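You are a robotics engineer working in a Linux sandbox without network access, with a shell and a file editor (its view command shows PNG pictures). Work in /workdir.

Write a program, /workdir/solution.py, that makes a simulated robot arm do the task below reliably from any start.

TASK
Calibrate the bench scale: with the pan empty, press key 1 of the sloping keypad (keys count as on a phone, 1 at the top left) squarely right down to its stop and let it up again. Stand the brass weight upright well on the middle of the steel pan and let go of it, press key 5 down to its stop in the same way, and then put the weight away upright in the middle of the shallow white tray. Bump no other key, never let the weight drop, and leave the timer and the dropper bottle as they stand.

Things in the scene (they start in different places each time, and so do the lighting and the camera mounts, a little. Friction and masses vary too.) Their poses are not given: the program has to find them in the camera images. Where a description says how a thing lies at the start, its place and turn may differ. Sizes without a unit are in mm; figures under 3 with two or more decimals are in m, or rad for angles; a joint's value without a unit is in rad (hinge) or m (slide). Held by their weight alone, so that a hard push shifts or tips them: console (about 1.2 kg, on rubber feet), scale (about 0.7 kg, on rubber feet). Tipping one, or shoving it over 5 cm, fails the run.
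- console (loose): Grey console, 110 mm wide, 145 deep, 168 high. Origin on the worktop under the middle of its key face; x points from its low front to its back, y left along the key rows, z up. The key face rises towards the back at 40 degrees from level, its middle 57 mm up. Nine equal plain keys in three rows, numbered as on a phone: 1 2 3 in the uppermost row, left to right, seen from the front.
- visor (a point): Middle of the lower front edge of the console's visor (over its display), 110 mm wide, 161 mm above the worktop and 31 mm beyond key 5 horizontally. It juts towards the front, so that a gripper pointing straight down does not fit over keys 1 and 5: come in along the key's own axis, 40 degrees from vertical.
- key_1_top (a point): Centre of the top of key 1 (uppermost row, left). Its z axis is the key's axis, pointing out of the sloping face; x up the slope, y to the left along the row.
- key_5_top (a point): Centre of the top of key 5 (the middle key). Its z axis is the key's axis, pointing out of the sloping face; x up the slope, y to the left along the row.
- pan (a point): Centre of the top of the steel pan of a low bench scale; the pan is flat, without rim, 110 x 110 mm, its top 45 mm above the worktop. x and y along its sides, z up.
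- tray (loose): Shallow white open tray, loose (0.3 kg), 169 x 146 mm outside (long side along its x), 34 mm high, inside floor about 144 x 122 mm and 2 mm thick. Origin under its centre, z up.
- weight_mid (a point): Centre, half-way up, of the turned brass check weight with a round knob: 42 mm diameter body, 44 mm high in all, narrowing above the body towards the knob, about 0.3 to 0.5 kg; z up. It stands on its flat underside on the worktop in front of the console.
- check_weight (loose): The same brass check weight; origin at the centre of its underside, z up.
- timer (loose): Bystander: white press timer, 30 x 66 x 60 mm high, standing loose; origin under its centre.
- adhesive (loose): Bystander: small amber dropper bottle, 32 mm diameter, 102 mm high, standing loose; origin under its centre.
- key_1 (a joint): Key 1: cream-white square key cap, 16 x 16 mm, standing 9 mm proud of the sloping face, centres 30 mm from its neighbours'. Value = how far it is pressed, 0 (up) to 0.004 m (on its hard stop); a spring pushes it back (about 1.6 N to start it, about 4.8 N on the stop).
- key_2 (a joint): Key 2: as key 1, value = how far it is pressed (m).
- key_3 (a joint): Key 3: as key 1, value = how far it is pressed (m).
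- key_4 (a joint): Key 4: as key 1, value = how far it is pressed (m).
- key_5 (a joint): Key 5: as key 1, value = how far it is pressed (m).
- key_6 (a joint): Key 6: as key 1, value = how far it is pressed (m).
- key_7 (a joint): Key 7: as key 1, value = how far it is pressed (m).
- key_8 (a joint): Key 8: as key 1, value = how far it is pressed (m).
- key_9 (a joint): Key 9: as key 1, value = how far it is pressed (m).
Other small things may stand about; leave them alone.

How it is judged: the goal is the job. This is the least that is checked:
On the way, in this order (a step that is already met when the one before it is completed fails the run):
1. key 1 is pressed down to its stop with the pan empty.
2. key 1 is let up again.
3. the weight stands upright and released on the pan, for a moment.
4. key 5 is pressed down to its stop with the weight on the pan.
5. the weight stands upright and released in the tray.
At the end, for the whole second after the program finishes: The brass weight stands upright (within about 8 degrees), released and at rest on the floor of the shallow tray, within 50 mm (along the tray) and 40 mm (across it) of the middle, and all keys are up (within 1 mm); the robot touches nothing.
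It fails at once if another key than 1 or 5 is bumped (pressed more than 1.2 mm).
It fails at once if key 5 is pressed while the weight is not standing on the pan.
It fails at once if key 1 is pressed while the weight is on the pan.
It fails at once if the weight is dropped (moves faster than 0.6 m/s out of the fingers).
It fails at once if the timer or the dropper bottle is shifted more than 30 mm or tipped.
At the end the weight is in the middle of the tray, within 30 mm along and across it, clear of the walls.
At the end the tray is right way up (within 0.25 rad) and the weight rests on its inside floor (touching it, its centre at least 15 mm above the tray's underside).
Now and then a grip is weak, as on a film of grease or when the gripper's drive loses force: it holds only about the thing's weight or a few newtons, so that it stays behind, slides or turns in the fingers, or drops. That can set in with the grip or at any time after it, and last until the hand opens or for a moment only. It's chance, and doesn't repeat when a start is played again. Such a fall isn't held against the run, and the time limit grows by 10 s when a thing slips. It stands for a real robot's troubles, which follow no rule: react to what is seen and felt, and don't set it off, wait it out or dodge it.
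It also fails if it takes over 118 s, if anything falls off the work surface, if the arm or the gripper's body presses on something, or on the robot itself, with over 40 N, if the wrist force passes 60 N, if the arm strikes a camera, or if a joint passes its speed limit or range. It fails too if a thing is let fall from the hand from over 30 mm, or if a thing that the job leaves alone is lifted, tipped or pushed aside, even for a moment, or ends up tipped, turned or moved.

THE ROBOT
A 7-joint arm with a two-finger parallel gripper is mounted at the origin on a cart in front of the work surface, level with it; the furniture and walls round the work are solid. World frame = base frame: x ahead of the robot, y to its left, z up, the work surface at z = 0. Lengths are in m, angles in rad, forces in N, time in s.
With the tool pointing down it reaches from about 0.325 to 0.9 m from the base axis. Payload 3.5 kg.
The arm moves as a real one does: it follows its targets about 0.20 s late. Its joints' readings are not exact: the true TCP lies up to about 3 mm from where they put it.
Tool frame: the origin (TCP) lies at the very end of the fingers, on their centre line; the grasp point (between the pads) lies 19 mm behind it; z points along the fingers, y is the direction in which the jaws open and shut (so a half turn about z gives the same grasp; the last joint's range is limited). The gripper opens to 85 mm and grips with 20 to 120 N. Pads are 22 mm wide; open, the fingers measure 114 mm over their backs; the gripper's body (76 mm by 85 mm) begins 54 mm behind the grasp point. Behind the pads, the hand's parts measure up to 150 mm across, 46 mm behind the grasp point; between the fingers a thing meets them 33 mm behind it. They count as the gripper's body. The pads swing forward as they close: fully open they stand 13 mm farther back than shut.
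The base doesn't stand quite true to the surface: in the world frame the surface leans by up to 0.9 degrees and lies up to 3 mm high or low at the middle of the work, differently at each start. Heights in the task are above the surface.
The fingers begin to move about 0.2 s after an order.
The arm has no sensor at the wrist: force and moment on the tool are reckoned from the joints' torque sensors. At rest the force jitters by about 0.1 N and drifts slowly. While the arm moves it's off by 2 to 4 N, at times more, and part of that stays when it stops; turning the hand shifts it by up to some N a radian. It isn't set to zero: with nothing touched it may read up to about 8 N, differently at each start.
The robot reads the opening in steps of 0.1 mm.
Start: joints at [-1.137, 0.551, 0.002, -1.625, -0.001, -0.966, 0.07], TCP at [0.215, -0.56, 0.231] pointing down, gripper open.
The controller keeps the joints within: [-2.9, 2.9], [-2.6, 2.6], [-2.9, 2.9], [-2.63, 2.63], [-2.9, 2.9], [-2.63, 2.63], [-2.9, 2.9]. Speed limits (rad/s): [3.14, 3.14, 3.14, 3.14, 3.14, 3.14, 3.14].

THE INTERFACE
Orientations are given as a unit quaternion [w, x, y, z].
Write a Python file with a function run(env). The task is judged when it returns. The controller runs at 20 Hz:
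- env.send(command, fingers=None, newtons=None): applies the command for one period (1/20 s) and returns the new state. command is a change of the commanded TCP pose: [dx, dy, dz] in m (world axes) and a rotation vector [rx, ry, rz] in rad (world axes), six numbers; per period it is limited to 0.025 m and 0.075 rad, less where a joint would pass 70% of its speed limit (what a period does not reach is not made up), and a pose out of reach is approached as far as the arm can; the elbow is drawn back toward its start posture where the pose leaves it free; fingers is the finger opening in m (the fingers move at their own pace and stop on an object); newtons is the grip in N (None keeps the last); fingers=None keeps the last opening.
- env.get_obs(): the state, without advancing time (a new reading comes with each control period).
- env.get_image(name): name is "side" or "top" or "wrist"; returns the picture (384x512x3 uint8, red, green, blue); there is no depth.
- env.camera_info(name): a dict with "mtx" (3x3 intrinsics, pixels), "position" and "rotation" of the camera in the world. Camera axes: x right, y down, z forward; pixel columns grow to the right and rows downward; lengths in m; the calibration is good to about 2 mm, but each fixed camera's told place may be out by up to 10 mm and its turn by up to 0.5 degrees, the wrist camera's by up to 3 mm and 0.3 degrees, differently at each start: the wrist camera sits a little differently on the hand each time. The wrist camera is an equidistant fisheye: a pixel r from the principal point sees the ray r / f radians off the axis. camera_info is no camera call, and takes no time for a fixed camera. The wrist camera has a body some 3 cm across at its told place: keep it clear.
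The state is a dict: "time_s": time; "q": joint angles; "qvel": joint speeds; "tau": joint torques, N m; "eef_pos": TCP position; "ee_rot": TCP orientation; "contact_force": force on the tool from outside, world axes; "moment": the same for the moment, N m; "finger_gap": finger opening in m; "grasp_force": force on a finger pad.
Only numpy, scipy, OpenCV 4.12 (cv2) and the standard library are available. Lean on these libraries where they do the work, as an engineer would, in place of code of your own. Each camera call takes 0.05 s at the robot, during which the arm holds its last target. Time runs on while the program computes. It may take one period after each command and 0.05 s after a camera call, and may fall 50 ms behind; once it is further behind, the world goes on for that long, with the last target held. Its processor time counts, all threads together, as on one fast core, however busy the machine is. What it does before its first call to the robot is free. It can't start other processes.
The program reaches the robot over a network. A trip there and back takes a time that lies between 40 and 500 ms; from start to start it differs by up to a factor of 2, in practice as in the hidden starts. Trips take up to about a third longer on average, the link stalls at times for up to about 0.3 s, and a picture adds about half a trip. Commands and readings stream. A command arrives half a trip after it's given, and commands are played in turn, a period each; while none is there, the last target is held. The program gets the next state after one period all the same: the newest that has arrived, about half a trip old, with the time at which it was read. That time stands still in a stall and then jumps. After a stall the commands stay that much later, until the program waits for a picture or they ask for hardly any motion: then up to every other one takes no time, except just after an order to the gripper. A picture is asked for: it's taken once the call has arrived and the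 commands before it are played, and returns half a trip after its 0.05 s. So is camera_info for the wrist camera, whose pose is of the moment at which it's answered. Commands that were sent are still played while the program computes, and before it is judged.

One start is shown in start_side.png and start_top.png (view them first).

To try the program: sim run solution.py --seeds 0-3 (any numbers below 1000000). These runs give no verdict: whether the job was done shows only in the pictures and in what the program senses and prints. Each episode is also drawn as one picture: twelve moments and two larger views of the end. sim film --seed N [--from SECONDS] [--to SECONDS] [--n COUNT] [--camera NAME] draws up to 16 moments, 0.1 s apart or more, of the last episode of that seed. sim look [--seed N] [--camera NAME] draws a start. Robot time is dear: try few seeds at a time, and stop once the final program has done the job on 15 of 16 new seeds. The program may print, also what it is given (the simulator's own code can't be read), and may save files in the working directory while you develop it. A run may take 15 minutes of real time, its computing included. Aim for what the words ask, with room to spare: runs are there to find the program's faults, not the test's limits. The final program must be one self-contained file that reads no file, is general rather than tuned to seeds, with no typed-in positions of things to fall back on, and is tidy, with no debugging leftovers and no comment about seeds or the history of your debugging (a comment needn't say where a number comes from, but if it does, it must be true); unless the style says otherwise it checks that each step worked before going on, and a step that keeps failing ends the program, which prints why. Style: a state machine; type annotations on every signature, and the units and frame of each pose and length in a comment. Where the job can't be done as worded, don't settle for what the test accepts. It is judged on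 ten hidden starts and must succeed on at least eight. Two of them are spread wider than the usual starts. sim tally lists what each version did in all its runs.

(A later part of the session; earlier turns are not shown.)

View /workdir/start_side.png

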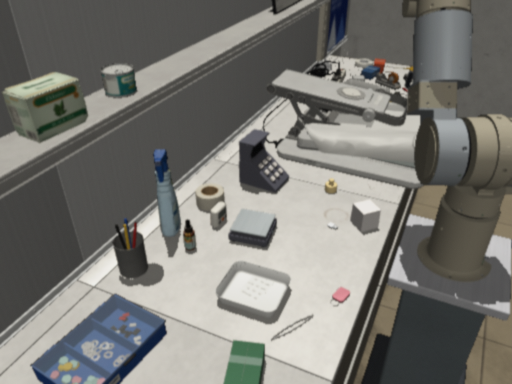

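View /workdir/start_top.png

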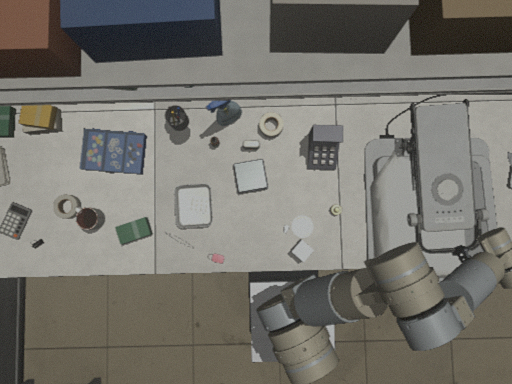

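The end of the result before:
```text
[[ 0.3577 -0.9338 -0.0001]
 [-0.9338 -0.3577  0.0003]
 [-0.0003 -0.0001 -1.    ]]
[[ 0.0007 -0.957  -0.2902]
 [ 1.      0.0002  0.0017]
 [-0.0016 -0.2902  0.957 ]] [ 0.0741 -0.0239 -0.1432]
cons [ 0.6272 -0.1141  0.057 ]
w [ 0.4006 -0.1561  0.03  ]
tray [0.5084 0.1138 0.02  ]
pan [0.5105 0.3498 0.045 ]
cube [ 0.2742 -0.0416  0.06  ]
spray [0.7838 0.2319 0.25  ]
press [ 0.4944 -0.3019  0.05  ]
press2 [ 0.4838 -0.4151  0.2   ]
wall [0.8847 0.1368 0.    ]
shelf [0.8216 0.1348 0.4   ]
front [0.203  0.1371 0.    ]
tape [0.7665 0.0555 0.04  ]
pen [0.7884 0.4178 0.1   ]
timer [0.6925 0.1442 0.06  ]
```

```bash
cd /workdir; cat > p1.py <<'E'
import numpy as np, cv2, pickle, time
from scipy.spatial.transform import Rotation as R
np.set_printoptions(precision=4,suppress=True,linewidth=150)
Q=lambda a:R.from_quat(a,scalar_first=True)
def tool(yaw,tilt=0): return R.from_euler('z',yaw)*R.from_euler('y',-tilt)*R.from_euler('x',np.pi)
class A:
    def __init__(s,env):
        s.env=env;s.o=env.get_obs();s.p=s.o['eef_pos'].copy();s.r=Q(s.o['ee_rot']);s.log=[];s.shots={}
    def step(s,p,r,**k):
        s.o=s.env.send(np.r_[p-s.p,(r*s.r.inv()).as_rotvec()],**k);s.p=p;s.r=r;s.log.append((dict(s.o),p.copy()))
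    def move(s,p,r=None,v=.3,w=1.0,**k):
        p=np.array(p,float);r=s.r if r is None else r
        p0,r0=s.p,s.r;d=(r*r0.inv()).as_rotvec()
        n=int(max(np.linalg.norm(p-p0)/v*1.5,np.linalg.norm(d)/w*1.5,.4)*20)+1
        for i in range(1,n+1):
            t=i/n;t=t*t*(3-2*t);s.step(p0+(p-p0)*t,R.from_rotvec(d*t)*r0,**k)
    def wait(s,t,**k):
        for i in range(int(t*20)):s.step(s.p,s.r,**k)
    def shot(s,n,cam='wrist'):
        s.wait(.6)
        im=s.env.get_image(cam);ci=s.env.camera_info(cam);s.wait(.1);o=s.o
        s.shots[n]=(im,ci,dict(o));cv2.imwrite(f'd/{n}.png',im[...,::-1])
        T=Q(o['ee_rot'])
        print(n,o['time_s'],'err',(o['eef_pos']-s.p)*1e3,'q',o['q'],'he',T.inv().apply(ci['position']-o['eef_pos']),(T.inv()*Q(ci['rotation'])).as_rotvec(),o['contact_force'])
def run(env):
    a=A(env)
    a.shot('a_top','top');a.shot('a_side','side')
    a.move(a.p+[0,0,.12])
    a.move([.42,-.12,.35],tool(0));a.shot('a_s1')
    a.move([.48,.22,.35],tool(0));a.shot('a_s2')
    a.move([.49,.35,.17],tool(0));a.shot('a_pan')
    a.move([.49,.11,.17],tool(0));a.shot('a_tray')
    a.move([.40,-.156,.13],tool(0));a.shot('a_w1')
    a.move([.36,-.156,.11],tool(0,.6));a.shot('a_w2')
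    yaw=-.33;T=tool(yaw,np.radians(40));k=np.array([.622,-.112,.064])
    a.move(k-T.apply([0,0,.12]),T,fingers=0);a.shot('a_k1')
    a.move(k-T.apply([0,0,.05]),T);a.shot('a_k2');a.shot('a_k2s','side')
    pickle.dump((a.shots,a.log),open('d/a.pk','wb'))
E
sim run p1.py --seeds 0; python3 -c "
import cv2,numpy as np
ims=[cv2.imread(f'd/a_{i}.png') for i in 's1 s2 pan tray w1 w2 k1 k2 k2s'.split()]
cv2.imwrite('t.png',np.vstack([np.hstack(ims[i:i+3]) for i in (0,3,6)]))"
```

View /workdir/t.png

```text
seed 0: ran (28.38 s)
  peaks (forces smoothed over 0.04 s; joint_speed as a share of its limit): {'wrist_N': 1.09, 'joint_speed': 0.63}
  printed:
    a_top 0.9917 err [0.0828 0.0104 0.0024] q [-1.137   0.5514  0.0033 -1.63    0.0001 -0.9656  0.0703] he [-0.5937 -0.3903 -1.6287] [0.1049 0.0179 0.3665] [ 2.6539  3.0748 -5.7775]
    a_side 2.15 err [0.0543 0.013  0.0032] q [-1.137   0.5514  0.0033 -1.63    0.0001 -0.9656  0.0703] he [-1.625  -0.4751 -0.6075] [0.7954 0.7439 1.3936] [ 2.8287  3.1813 -5.8865]
    a_s1 6.7833 err [ 0.1133 -3.2358  2.001 ] q [-0.3104  0.1261  0.1373 -1.9078 -0.0198 -1.103  -0.1643] he [ 0.074  -0.0239 -0.1432] [-0.2325 -0.2297  1.558 ] [-3.695   1.1133 -6.8203]
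    a_s2 9.9917 err [ 0.1375 -3.2481  1.9994] q [ 0.368   0.2747  0.1794 -1.7113 -0.0575 -1.1562  0.5648] he [ 0.074  -0.0239 -0.1432] [-0.2324 -0.2297  1.558 ] [-4.6692 -0.6049 -5.9079]
    a_pan 12.5917 err [ 0.1978 -3.1659  2.0214] q [ 0.6251  0.5977  0.0937 -1.717  -0.0781 -0.8268  0.7565] he [ 0.0741 -0.0239 -0.1432] [-0.2324 -0.2297  1.5581] [-3.2513  1.1554 -6.2444]
    a_tray 15.3583 err [ 0.1923 -3.189   1.9802] q [ 0.3151  0.4907 -0.0219 -1.9497  0.0114 -0.6961  0.2881] he [ 0.0741 -0.0239 -0.1432] [-0.2323 -0.2297  1.558 ] [-3.948   0.8764 -6.6653]
    a_w1 18.3417 err [ 0.1579 -3.2108  1.9789] q [-0.2239  0.491  -0.0784 -2.1408  0.0768 -0.5064 -0.3591] he [ 0.0741 -0.0238 -0.1432] [-0.2324 -0.2296  1.5581] [-4.3453  0.4941 -7.6356]
    a_w2 20.7083 err [26.1472 -4.1616  6.1578] q [-1.3027  0.3949  1.1036 -2.6322  1.0587  0.2337 -1.3975] he [ 0.0741 -0.0239 -0.1432] [-0.2324 -0.2297  1.5579] [-2.5474  1.9975 -8.1518]
    a_k1 23.35 err [26.1191 -4.1893  6.1433] q [-0.4634  0.4308  0.3832 -2.1556  1.7053  0.2331 -1.5971] he [ 0.074  -0.0239 -0.1432] [-0.2324 -0.2298  1.558 ] [-1.8669  2.6775 -9.1819]
    a_k2 25.4583 err [26.1201 -4.2651  6.19  ] q [-0.2102  0.6175  0.0826 -2.0014  1.4222  0.1234 -1.2778] he [ 0.074  -0.024  -0.1432] [-0.2324 -0.2298  1.5579] [-2.4233  2.7461 -8.2871]
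    a_k2s 26.7917 err [26.1741 -3.6454  5.9817] q [-0.0717  0.6504 -0.0668 -1.9752  1.2205  0.0585 -1.0167] he [-0.4032 -1.0054 -1.0877] [-0.1323  0.8631  2.0882] [-2.3673  1.4767 -8.8149]
seed 0 drawn, picture: /workdir/pics/film_2_0.png
1 run
```

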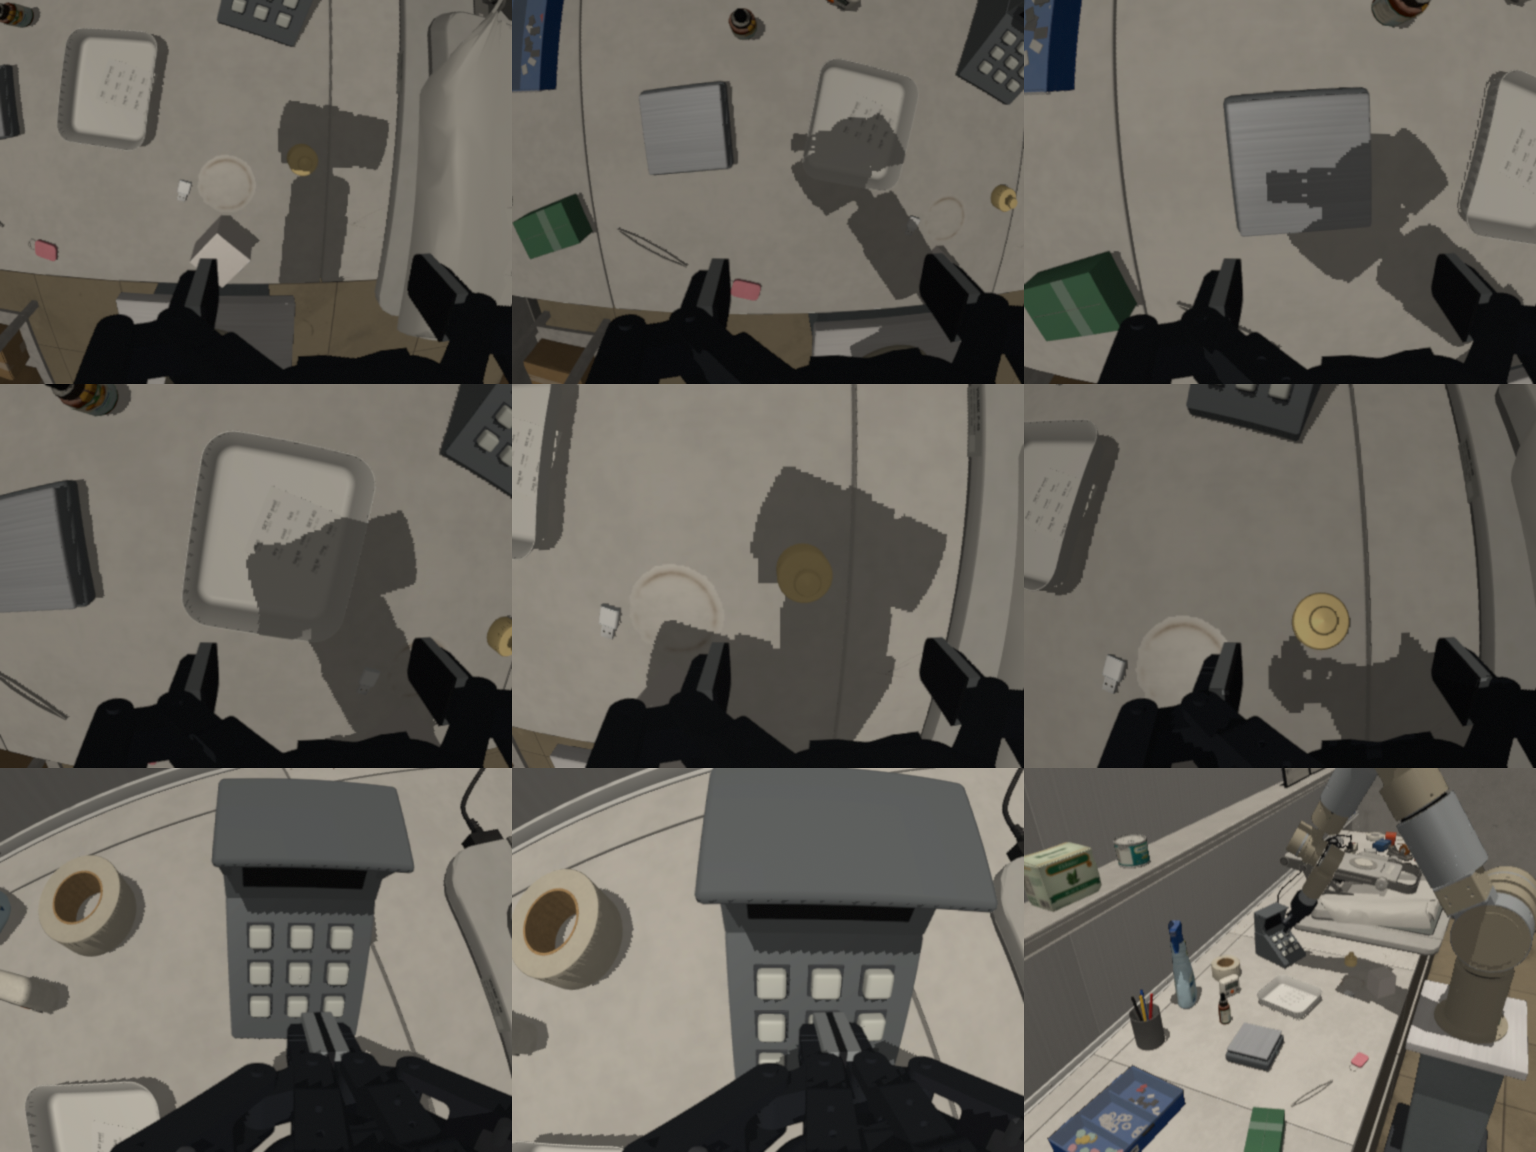

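```bash
cd /workdir; cat > k.py <<'E'
import numpy as np,pickle,itertools
from scipy.spatial.transform import Rotation as R
from scipy.optimize import least_squares
np.set_printoptions(precision=4,suppress=True,linewidth=150)
sh,log=pickle.load(open('d/a.pk','rb'))
q=np.array([o['q'] for o,_ in log]);P=np.array([o['eef_pos'] for o,_ in log]);Rm=R.from_quat([o['ee_rot'] for o,_ in log],scalar_first=True)
ax=np.eye(3)[[2,1,2,1,2,1,2]]
best=[]
for s in itertools.product([1,-1],repeat=7):
    r=R.identity(len(q))
    for j in range(7): r=r*R.from_rotvec(np.outer(q[:,j]*s[j],ax[j]))
    d=r.inv()*Rm;best.append(((d*d.mean().inv()).magnitude().mean(),s,d.mean().as_matrix()))
best.sort(key=lambda b:b[0]);print(best[0],best[1][:2]);s=best[0][1]
r=R.identity(len(q));M=[r.as_matrix()]
for j in range(7): r=r*R.from_rotvec(np.outer(q[:,j]*s[j],ax[j]));M.append(r.as_matrix())
A=np.concatenate([M[i] for i in range(8)],2).reshape(-1,24)
x=np.linalg.lstsq(A,P.ravel(),rcond=1e-6)[0];print(x.reshape(8,3),np.abs(A@x-P.ravel()).max())
for i in range(330,len(q),3):print(round(log[i][0]['time_s'],2),q[i],(P[i]-log[i][1])*1e3)
E
python3 k.py
```

View /workdir/pics/film_2_0.png

```text
(np.float64(5.077437368701283e-16), (1, 1, 1, -1, 1, -1, 1), array([[-1.    , -0.0003,  0.    ],
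       [ 0.0003, -1.    , -0.    ],
       [ 0.    , -0.    ,  1.    ]])) (np.float64(0.3416610416926586), (1, -1, 1, 1, 1, 1, 1))
[[ 0.     -0.      0.172 ]
 [ 0.      0.0586  0.172 ]
 [-0.      0.0586  0.2633]
 [ 0.     -0.0471  0.2633]
 [-0.     -0.0471  0.1961]
 [ 0.     -0.0322  0.1961]
 [-0.     -0.0322  0.169 ]
 [ 0.      0.      0.169 ]] 7.771561172376096e-16
22.03 [-0.5986  0.4085  0.5191 -2.2448  1.551   0.2385 -1.5064] [ -2.4582 -13.6304  -1.6939]
22.15 [-0.5549  0.4192  0.4936 -2.2048  1.6224  0.2565 -1.5399] [14.1263 -6.7991  2.2389]
22.15 [-0.5549  0.4192  0.4936 -2.2048  1.6224  0.2565 -1.5399] [14.1263 -6.7991  2.2389]
23.35 [-0.4634  0.4308  0.3832 -2.1556  1.7053  0.2331 -1.5971] [26.1191 -4.1893  6.1433]
23.54 [-0.4632  0.4308  0.3829 -2.1556  1.7054  0.2329 -1.5972] [15.0802 -0.4155 20.05  ]
23.67 [-0.4626  0.4309  0.382  -2.1553  1.7058  0.2325 -1.5977] [-5.4055  6.6328 45.8566]
23.81 [-0.4549  0.4337  0.3718 -2.1519  1.7038  0.229  -1.593 ] [-15.641   10.0233  59.2351]
23.99 [-0.4113  0.4817  0.3259 -2.1168  1.6224  0.2206 -1.5118] [-2.6095  5.4188 44.7495]
24.06 [-0.3917  0.5109  0.3068 -2.0978  1.5786  0.2179 -1.4692] [ 4.3177  3.4853 34.8488]
24.06 [-0.3917  0.5109  0.3068 -2.0978  1.5786  0.2179 -1.4692] [ 4.3177  3.4853 34.8488]
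24.43 [-0.3186  0.5961  0.2272 -2.0363  1.4475  0.1969 -1.3316] [24.4347 -2.8424  6.1881]
25.51 [-0.2101  0.6176  0.0824 -2.0014  1.4222  0.1233 -1.2777] [26.1092 -4.3034  6.1791]
25.69 [-0.2097  0.6176  0.082  -2.0012  1.4221  0.1231 -1.2776] [26.1222 -4.2637  6.1748]
25.78 [-0.2083  0.618   0.0799 -2.0008  1.4216  0.1218 -1.2761] [26.1071 -4.3193  6.1673]
25.94 [-0.188   0.6225  0.0539 -1.9951  1.4122  0.1087 -1.2599] [26.1387 -4.4976  6.2258]
26.75 [-0.0727  0.6502 -0.0658 -1.9753  1.2244  0.0586 -1.0215] [26.1539 -3.5005  5.8982]
```

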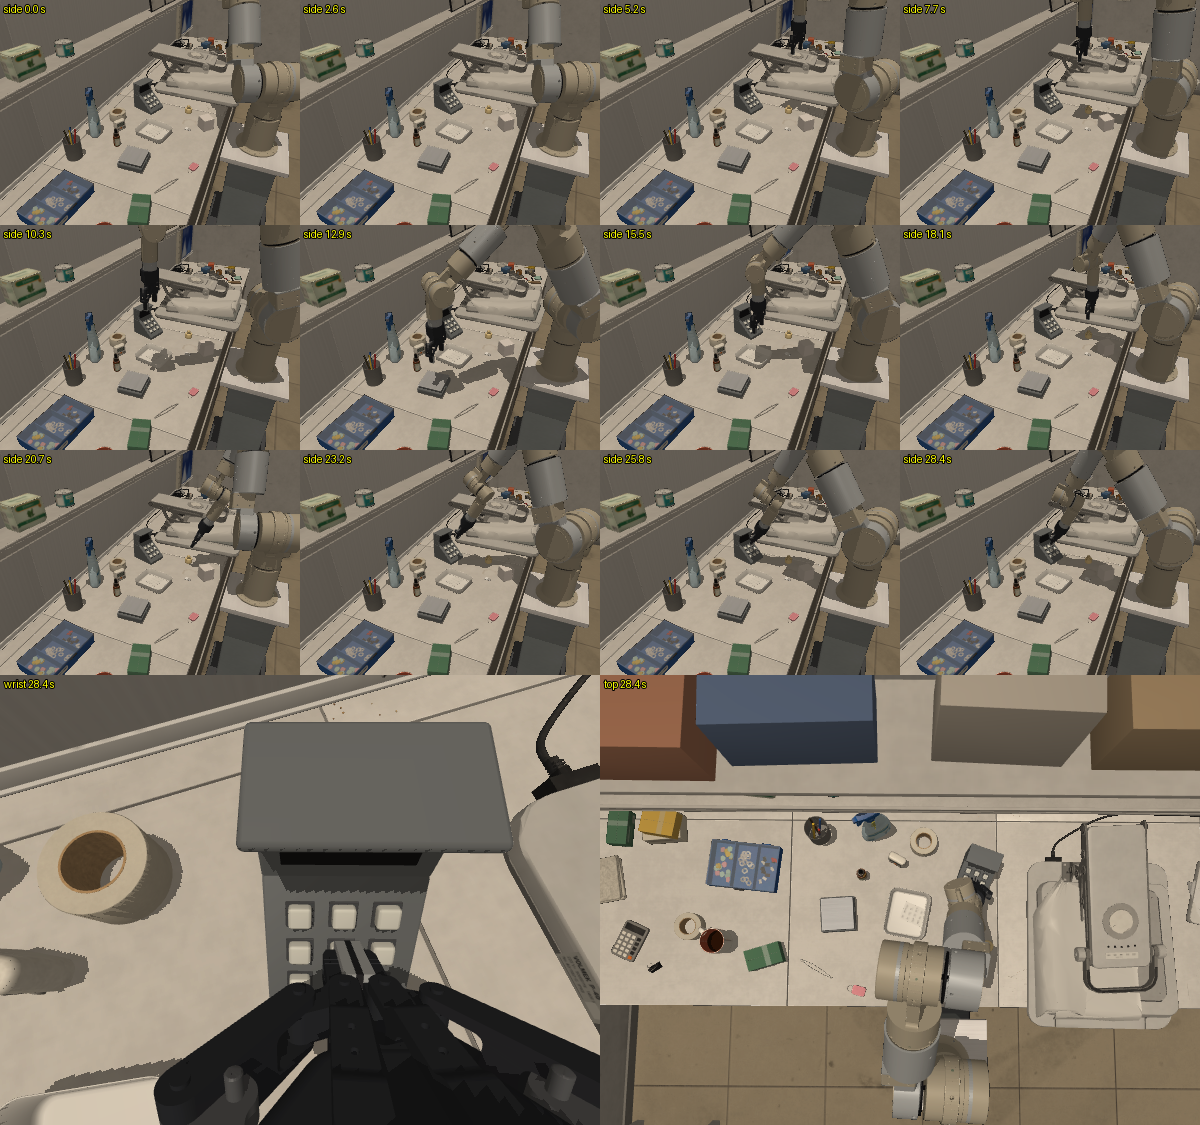

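```bash
cd /workdir; python3 -c "
import cv2,numpy as np
def c(n,x,y,s,g=1.4):
    im=cv2.imread(n)[y-s:y+s,x-s:x+s];return cv2.resize(np.clip(im*g,0,255).astype('u1'),(500,500),interpolation=cv2.INTER_CUBIC)
a=[c('d/a_k1.png',298,205,70),c('d/a_k2.png',315,250,100),c('d/a_w2.png',298,237,45),c('d/a_w1.png',292,190,45),c('d/a_s2.png',492,198,20),c('d/a_side.png',327,191,14),c('d/a_pan.png',275,160,100),c('d/a_tray.png',278,150,120),c('d/a_top.png',290,185,70)]
cv2.imwrite('t.png',np.vstack([np.hstack(a[i:i+3]) for i in (0,3,6)]))"
```

View /workdir/t.png

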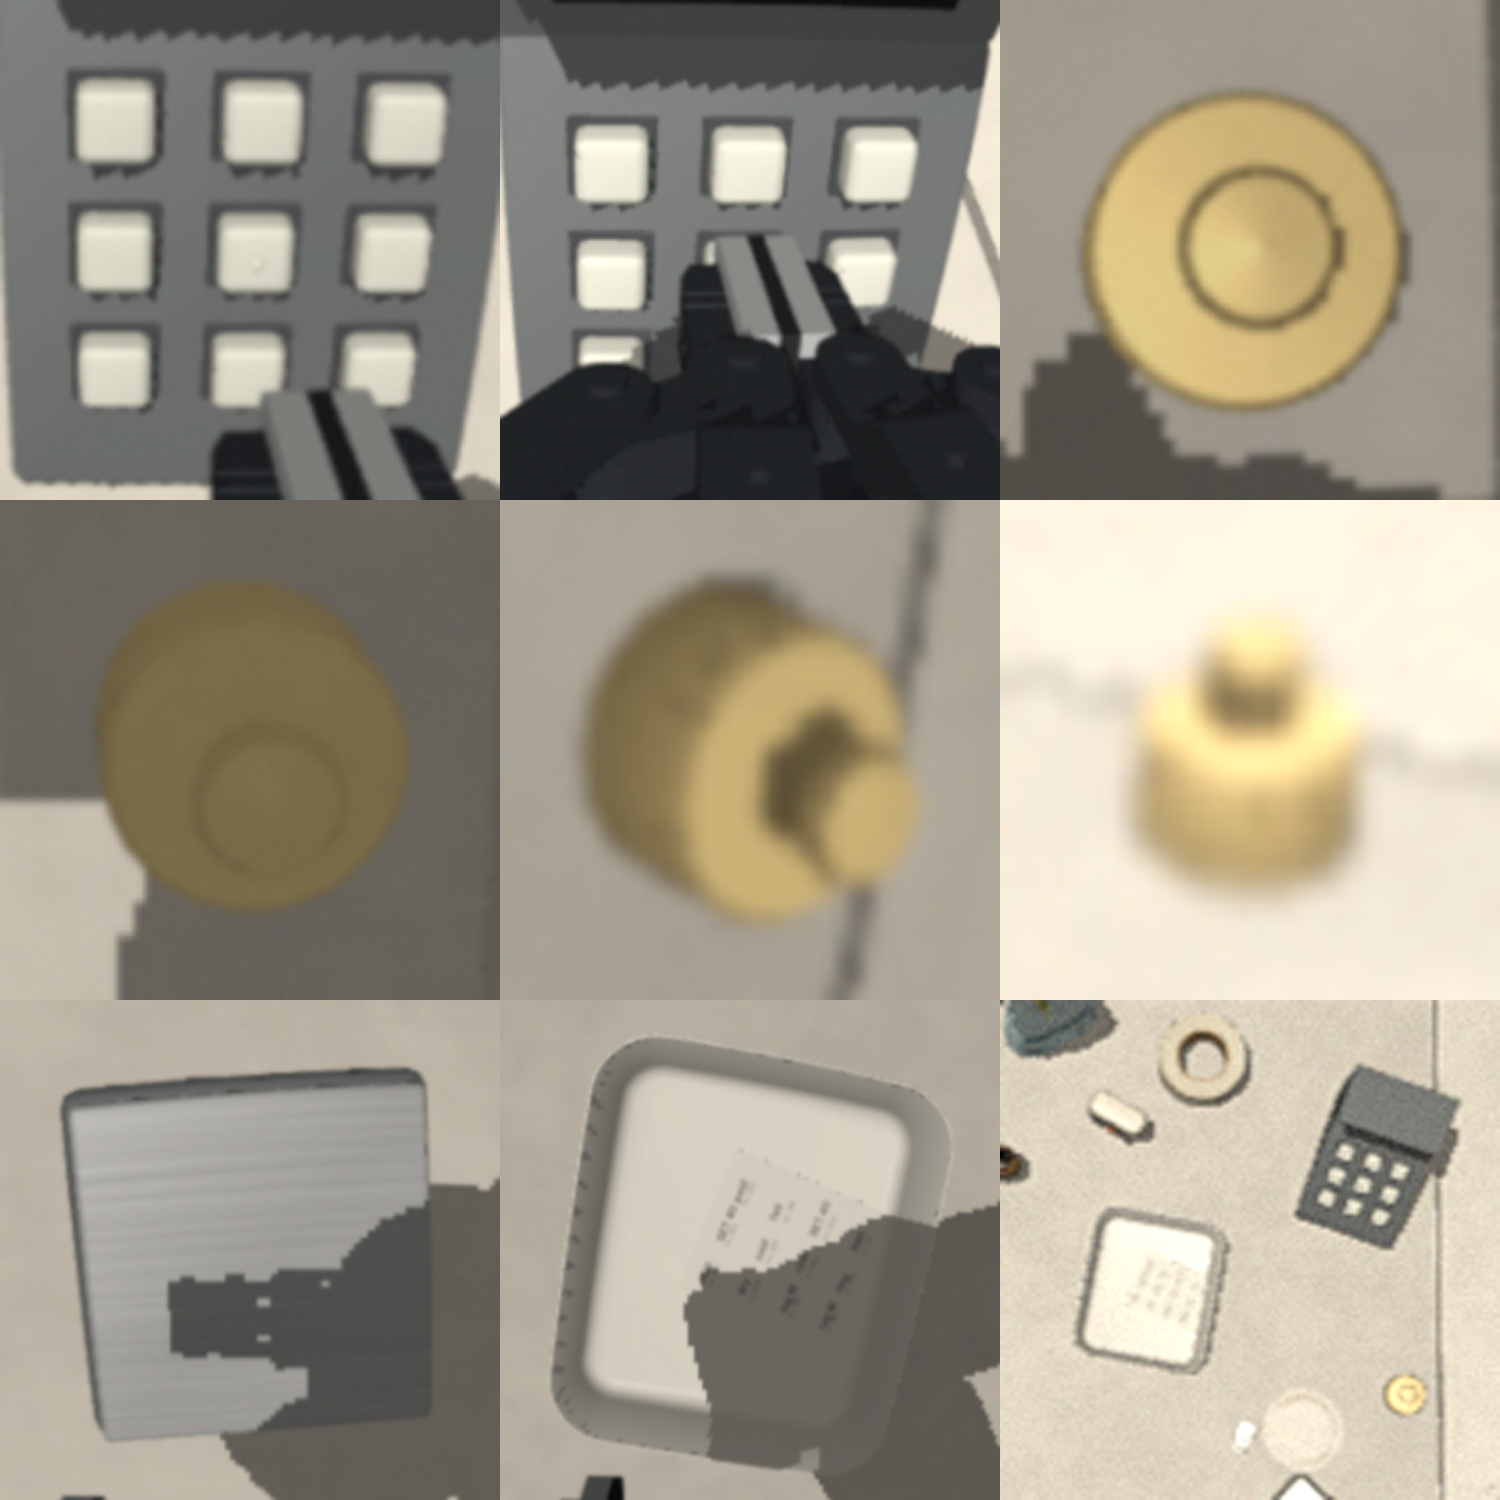

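```bash
cd /workdir; mkdir -p looks; time (for s in $(seq 0 59); do f=$(sim look --seed $s --camera top | awk '{print $2}'); mv $f looks/top_$s.png; done)
cat > vision.py <<'E'
from __future__ import annotations

import math
from dataclasses import dataclass, replace
from enum import Enum, auto
from typing import Any, Callable

import cv2
import numpy as np
from scipy.optimize import least_squares
from scipy.spatial.transform import Rotation

Array = np.ndarray
UP = np.array([0.0, 0.0, 1.0])

# ---------------------------------------------------------------- the things
KEY_SLOPE = math.radians(40.0)  # rad, key face from level
KEY_PITCH = 0.030  # m, between key centres
KEY_PROUD = 0.009  # m, key top above the face
KEY_TRAVEL = 0.004  # m, down to the stop
KEY_5_HEIGHT = 0.057 + KEY_PROUD * math.cos(KEY_SLOPE)  # m above the worktop
PAN_HEIGHT = 0.045  # m above the worktop
TRAY_HEIGHT = 0.034  # m, rim above the worktop
TRAY_FLOOR = 0.002  # m above the worktop
WEIGHT_RADIUS = 0.021  # m
WEIGHT_HEIGHT = 0.044  # m
# The weight as stacked discs: radius, bottom and top (m, weight frame).
WEIGHT_DISCS = ((WEIGHT_RADIUS, 0.0, 0.027), (0.007, 0.027, 0.036), (0.010, 0.036, WEIGHT_HEIGHT))
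# Outlines: half length, half width, height above the worktop (m, the thing's own
# frame), and whether the inside is always the brighter side.
Outline = tuple[float, float, float, bool]
PAN_OUTLINES = ((0.055, 0.055, PAN_HEIGHT, False),)
TRAY_OUTLINES = ((0.0845, 0.073, TRAY_HEIGHT, False), (0.070, 0.059, TRAY_FLOOR, True))
# The part of the worktop that is searched: centre and half sizes (m, world x and y).
SEARCH_CENTRE = np.array([0.56, 0.10])
SEARCH_HALF = np.array([0.28, 0.46])


@dataclass(frozen=True)
class Pose:
    """A frame in the world frame: position in m, and orientation."""

    position: Array
    rotation: Rotation

    def point(self, local: Any) -> Array:
        """World position (m) of points given in this frame (m)."""
        return self.position + np.asarray(local) @ self.rotation.as_matrix().T

    def local(self, world: Array) -> Array:
        """Position in this frame (m) of world points (m)."""
        return (world - self.position) @ self.rotation.as_matrix()

    def axis(self, index: int) -> Array:
        """One of the frame's unit axes, in the world frame."""
        return self.rotation.as_matrix()[:, index]

    def shifted(self, offset: Array) -> Pose:
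        """The same frame moved by an offset (m, world axes)."""
        return Pose(self.position + offset, self.rotation)

    def yaw(self) -> float:
        """Heading of the x axis (rad, about world z)."""
        return math.atan2(self.axis(0)[1], self.axis(0)[0])


def wrap(angle: Any, period: float = 2 * math.pi) -> Any:
    """The equivalent angle (rad) nearest to zero."""
    return (angle + period / 2) % period - period / 2


def sloped(yaw: float, slope: float = 0.0) -> Rotation:
    """A frame whose x axis heads along yaw and rises by slope (rad, world frame)."""
    return Rotation.from_euler("ZY", [yaw, -slope])


# -------------------------------------------------------------------- vision
class View:
    """A picture with the camera's intrinsics and its pose in the world frame."""

    def __init__(self, image: Array, mtx: Array, camera: Pose, fisheye: bool) -> None:
        self.rgb = image.astype(np.float32)
        self.log_grey = np.log(self.rgb.mean(axis=2) + 5.0)
        self.focal = float(mtx[0][0])  # pixels
        self.centre = np.array([mtx[0][2], mtx[1][2]])  # pixels
        self.camera = camera
        self.fisheye = fisheye

    def project(self, points: Array) -> Array:
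        """Pixels of world points (m)."""
        local = self.camera.local(points)
        radius = np.maximum(np.hypot(local[..., 0], local[..., 1]), 1e-9)
        gain = np.arctan2(radius, local[..., 2]) / radius if self.fisheye else 1.0 / local[..., 2]
        return self.centre + self.focal * local[..., :2] * gain[..., None]

    def rays(self, pixels: Array) -> Array:
        """Unit rays (world frame) through pixels."""
        flat = (pixels - self.centre) / self.focal
        radius = np.maximum(np.linalg.norm(flat, axis=-1, keepdims=True), 1e-9)
        angle = radius if self.fisheye else np.arctan(radius)
        local = np.concatenate([flat / radius * np.sin(angle), np.cos(angle)], axis=-1)
        return local @ self.camera.rotation.as_matrix().T

    def on_level(self, pixels: Array, height: float) -> Array:
        """World points (m) seen at pixels, taken to lie at world z = height (m)."""
        rays = self.rays(pixels)
        return self.camera.position + rays * (height - self.camera.position[2]) / rays[..., 2:]

    def sample(self, channel: Array, points: Array) -> Array:
        """Values of a picture channel at a two-dimensional array of world points (m)."""
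        pixels = self.project(points).astype(np.float32)
        return cv2.remap(channel, pixels, None, cv2.INTER_LINEAR, borderMode=cv2.BORDER_REPLICATE)


def in_search_area(points: Array) -> Array:
    """Whether world points (m) lie over the searched part of the worktop."""
    return np.all(np.abs(points[..., :2] - SEARCH_CENTRE) < SEARCH_HALF, axis=-1)


def key_offset(number: int) -> Array:
    """Centre of a key's top (m) in the keypad frame, which is that of key 5's top."""
    row, column = divmod(number - 1, 3)
    return np.array([1 - row, 1 - column, 0.0]) * KEY_PITCH


KEY_OFFSETS = np.array([key_offset(number) for number in range(1, 10)])


def find_keypad(view: View) -> Pose | None:
    """Rough keypad frame: the place and heading at which nine bright spots stand out."""
    spots = cv2.GaussianBlur(view.log_grey, (0, 0), 0.8) - cv2.GaussianBlur(view.log_grey, (0, 0), 2.5)
    rows, columns = np.nonzero((spots == cv2.dilate(spots, np.ones((3, 3)))) & (spots > 0.05))
    centres = view.on_level(np.column_stack([columns, rows]).astype(float), KEY_5_HEIGHT)
    centres = centres[in_search_area(centres)]
    if len(centres) == 0:
        return None
    best_score, best = 0.05, None
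    for yaw in np.radians(np.arange(-80, 81, 2)):
        rotation = sloped(yaw, KEY_SLOPE)
        values = np.sort(view.sample(spots, centres[:, None] + rotation.apply(KEY_OFFSETS)), axis=1)
        scores = values[:, :5].mean(axis=1)
        if scores.max() > best_score:
            best_score, best = scores.max(), Pose(centres[scores.argmax()], rotation)
    TRACE('keypad', best_score)
    return best


def key_outline_points(keypad: Pose, eye: Array) -> tuple[Array, Array]:
    """Points on the keys' outlines as seen from eye, and outward normals (m, world frame)."""
    normals = np.repeat(np.array([[1.0, 0, 0], [0, 1, 0], [-1, 0, 0], [0, -1, 0]]), 3, axis=0)
    along = np.cross(UP, normals) * np.tile([-0.004, 0.0, 0.004], 4)[:, None]
    points = (KEY_OFFSETS[:, None] + 0.008 * normals + along).reshape(-1, 3)
    normals = np.tile(normals, (9, 1))
    side_in_view = np.sum((keypad.local(eye) - points) * normals, axis=1) > 0
    points[:, 2] = np.where(side_in_view, -KEY_PROUD, -0.0015)
    return keypad.point(points), keypad.rotation.apply(normals)


def fit_keypad(view: View, guess: Pose) -> Pose | None:
    """Keypad frame from a close wrist picture: match the pattern, then fit the key edges."""
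    step = 0.001  # m per cell of the rectified key face
    cells = np.arange(-90, 91) * step
    grid = np.stack(np.meshgrid(cells, cells, [-0.003], indexing="ij"), axis=-1)[:, :, 0]
    face = view.sample(view.log_grey, guess.point(grid))
    caps = np.clip(cv2.blur(face, (13, 13)) - cv2.blur(face, (27, 27)), -0.3, 0.3)
    spacing = round(KEY_PITCH / step)
    total = sum(np.roll(caps, (i * spacing, j * spacing), (0, 1)) for i in (-1, 0, 1) for j in (-1, 0, 1))
    inner = (slice(45, -45), slice(45, -45))
    keypad = Pose(guess.point(grid[inner].reshape(-1, 3)[total[inner].argmax()] * [1, 1, 0]), guess.rotation)

    def pose_of(values: Array) -> Pose:
        return Pose(values[:3], sloped(values[3], KEY_SLOPE))

    values = np.append(keypad.position, keypad.yaw())
    for reach in (0.005, 0.004, 0.002):  # m, how far to either side an edge is sought
        keypad = pose_of(values)
        points, normals = key_outline_points(keypad, view.camera.position)
        offsets = np.linspace(-reach, reach, 41)
        profile = view.sample(view.rgb[..., 1], points[:, None] + offsets[:, None] * normals[:, None])
        fall = -cv2.GaussianBlur(np.gradient(profile, axis=1), (9, 1), 0)
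        strong = fall.max(axis=1) > 0.25 * np.median(fall.max(axis=1))
        edges = view.rays(view.project(points + offsets[fall.argmax(axis=1), None] * normals))[strong]
        model, outward = keypad.local(points)[strong], keypad.rotation.inv().apply(normals)[strong]

        def misses(trial: Array) -> Array:
            pose = pose_of(trial)
            eye, rays = pose.local(view.camera.position), pose.rotation.inv().apply(edges)
            hits = eye + rays * ((model[:, 2] - eye[2]) / rays[:, 2])[:, None]
            return np.sum((hits - model) * outward, axis=1)

        fit = least_squares(misses, values, loss="cauchy", f_scale=0.0005, x_scale=[1, 1, 1, 20])
        values = fit.x
    agreeing = np.sum(np.abs(fit.fun) < 0.001) / len(points)
    TRACE('keyfit', agreeing, np.median(np.abs(fit.fun)) * 1e3, values)
    return pose_of(values) if agreeing > 0.7 else None


def find_rectangle(view: View, outlines: tuple[Outline, ...], centre: Array, reach: float, yaws: Array,
                   step: float, allowed: Callable[[Array], Array]) -> tuple[float, Pose]:
    """Best match (score 0 to 1, pose on the worktop) of a rectangular thing's outlines.

    centre is a point of the worktop (m, world frame), reach (m) bounds the search round it,
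    yaws (rad) are the headings tried, and step (m) is the search's resolution.
    """
    half = int((reach + math.hypot(*outlines[0][:2])) / step)
    cells = np.arange(-half, half + 1) * step
    grid = centre + np.stack(np.meshgrid(cells, cells, [0.0]), axis=-1)[:, :, 0]
    levels = [view.sample(view.log_grey, grid + outline[2] * UP) for outline in outlines]
    permitted = (allowed(grid) & (np.linalg.norm(grid - centre, axis=-1) <= reach)).astype(np.uint8)
    best = (0.0, Pose(centre, sloped(0.0)))
    for yaw in yaws:
        turn = cv2.getRotationMatrix2D((half, half), math.degrees(yaw), 1.0)
        sides = []
        for level, (half_x, half_y, _, bright_inside) in zip(levels, outlines):
            turned = cv2.warpAffine(level, turn, level.shape, borderMode=cv2.BORDER_REPLICATE)
            for axis, distance, length in ((1, half_x, half_y), (0, half_y, half_x)):
                run = 2 * int(0.75 * length / step) + 1
                slope = cv2.Sobel(turned, cv2.CV_32F, axis, 1 - axis, scale=0.25)
                slope = cv2.blur(slope / (np.abs(slope) + 0.08), (1, run) if axis else (run, 1))
                for sign in (1, -1):
                    side = np.roll(slope, sign * round(distance / step), axis)
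                    sides.append(sign * side if bright_inside else np.abs(side))
        score = 0.5 * (sum(sides) / len(sides) + np.minimum.reduce(sides))
        score *= cv2.warpAffine(permitted, turn, permitted.shape, flags=cv2.INTER_NEAREST)
        _, top, _, (column, row) = cv2.minMaxLoc(score)
        if top > best[0]:
            best = (top, Pose(centre + sloped(yaw).apply([cells[column], cells[row], 0.0]), sloped(yaw)))
    return best


def brassiness(view: View) -> Array:
    """How much yellower than the picture's prevailing tint each pixel is; shadows cancel out."""
    red, green, blue = np.moveaxis(np.log(view.rgb + 3.0), 2, 0)
    lit = view.log_grey > np.percentile(view.log_grey, 60)
    yellow, redness = 0.5 * (red + green) - blue, red - green
    yellow, redness = yellow - np.median(yellow[lit]), redness - np.median(redness[lit])
    off_hue = np.maximum(np.abs(redness - 0.25 * yellow) - 0.08, 0.0)
    return np.where(view.rgb.max(axis=2) > 30, yellow - 2.0 * off_hue, 0.0).astype(np.float32)


def find_weight(view: View) -> Array | None:
    """Rough place of the weight on the worktop (m, world frame): the best brass-coloured spot."""
    step = 0.003  # m per cell of the rectified worktop
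    xs, ys = (np.arange(c - h, c + h, step) for c, h in zip(SEARCH_CENTRE, SEARCH_HALF))
    grid = np.stack(np.meshgrid(xs, ys, [WEIGHT_HEIGHT / 2]), axis=-1)[:, :, 0]
    brass = np.clip(view.sample(brassiness(view), grid), 0.0, 0.5)
    grey = view.sample(view.log_grey, grid)
    brass *= np.clip((grey - np.median(grey) + 1.0) / 0.5, 0.0, 1.0)
    radius = np.hypot(*np.mgrid[-12:13, -12:13]) * step
    disc, ring = radius < 0.9 * WEIGHT_RADIUS, (radius > 1.25 * WEIGHT_RADIUS) & (radius < 0.036)
    score = cv2.filter2D(brass, -1, disc / disc.sum() - ring / ring.sum())
    _, top, _, (column, row) = cv2.minMaxLoc(score)
    s2 = score.copy(); cv2.circle(s2, (column, row), 15, 0, -1); TRACE('weight', top, s2.max())
    return grid[row, column] * [1, 1, 0] if top > 0.15 else None

def TRACE(*a): print('   ',*[np.round(x,4) if not isinstance(x,str) else x for x in a])
E
cat > t1.py <<'E'
import pickle,time,sys,vision
from vision import *
sh,log=pickle.load(open('d/a.pk','rb'))
def V(im,ci,f): return View(im,ci['mtx'],Pose(ci['position'],Rotation.from_quat(ci['rotation'],scalar_first=True)),f)
tr=[];vision.TRACE=lambda *a:tr.extend(a[1:])
out=[]
for s in range(60):
    tr.clear()
    im=cv2.imread(f'looks/top_{s}.png');v=V(im[...,::-1],sh['a_top'][1],False);t=time.time()
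    k=find_keypad(v);w=find_weight(v);C=np.append(SEARCH_CENTRE,0)
    far=lambda g,p,d:np.linalg.norm(g[...,:2]-p[:2],axis=-1)>d
    cc=k.position+sloped(k.yaw()).apply([.025,0,0])
    st,tray=find_rectangle(v,TRAY_OUTLINES,C,.48,np.radians(np.arange(-90,90,4)),.003,lambda g:in_search_area(g)&far(g,cc,.11))
    sp,pan=find_rectangle(v,PAN_OUTLINES,C,.48,np.radians(np.arange(-45,45,4)),.003,lambda g:in_search_area(g)&far(g,cc,.10)&far(g,tray.position,.11))
    print(s,np.round(tr,2),'%.2f %.2f t=%.2f'%(st,sp,time.time()-t),'k',k.position[:2].round(2),round(math.degrees(k.yaw())),'w',w[:2].round(2),Pose(k.position,sloped(k.yaw())).local(w)[:2].round(3),'tray',tray.position[:2].round(2),round(math.degrees(tray.yaw())),'pan',pan.position[:2].round(2))
    im=cv2.resize(im,None,fx=1.5,fy=1.5);P=lambda p:np.round(v.project(p)*1.5+.25).astype(int)
    for o,p in((TRAY_OUTLINES[0],tray),(PAN_OUTLINES[0],pan)):cv2.polylines(im,[P(p.point([[a*o[0],b*o[1],o[2]] for a,b in((1,1),(1,-1),(-1,-1),(-1,1))]))],True,(0,0,255))
    for p in P(k.point(KEY_OFFSETS)):cv2.circle(im,tuple(p),1,(255,0,0),-1)
    cv2.circle(im,tuple(P(w+[0,0,.022])),12,(0,255,0));out.append(im[150:400,235:565])
for j in range(2):cv2.imwrite(f't{j}.png',np.vstack([np.hstack(out[i:i+5]) for i in range(j*30,j*30+30,5)]))
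E
python3 t1.py
```

View /workdir/t0.png

View /workdir/t1.png

```text
0 [0.41 0.27 0.07] 0.63 0.74 t=0.35 k [ 0.62 -0.11] -20 w [ 0.4  -0.16] [-0.192 -0.123] tray [0.51 0.12] -10 pan [0.51 0.35]
1 [0.37 0.23 0.04] 0.49 0.69 t=0.30 k [ 0.65 -0.01] 8 w [ 0.52 -0.19] [-0.152 -0.155] tray [0.5  0.15] 2 pan [0.5  0.41]
2 [0.42 0.24 0.05] 0.67 0.71 t=0.30 k [ 0.62 -0.09] -16 w [ 0.51 -0.01] [-0.13   0.037] tray [0.59 0.15] -10 pan [0.46 0.4 ]
3 [0.36 0.22 0.05] 0.63 0.66 t=0.30 k [ 0.61 -0.11] -4 w [ 0.51 -0.09] [-0.097  0.006] tray [0.5  0.25] -2 pan [0.51 0.41]

real	2m10.359s
user	0m1.821s
sys	0m0.439s
Traceback (most recent call last):
  File "/workdir/t1.py", line 15, in <module>
    print(s,np.round(tr,2),'%.2f %.2f t=%.2f'%(st,sp,time.time()-t),'k',k.position[:2].round(2),round(math.degrees(k.yaw())),'w',w[:2].round(2),Pose(k.position,sloped(k.yaw())).local(w)[:2].round(3),'tray',tray.position[:2].round(2),round(math.degrees(tray.yaw())),'pan',pan.position[:2].round(2))
                                                                                                                                 ~^^^^
TypeError: 'NoneType' object is not subscriptable
```

```text
The path /workdir/t0.png does not exist. Please provide a valid path.
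```

```text
The path /workdir/t1.png does not exist. Please provide a valid path.
```

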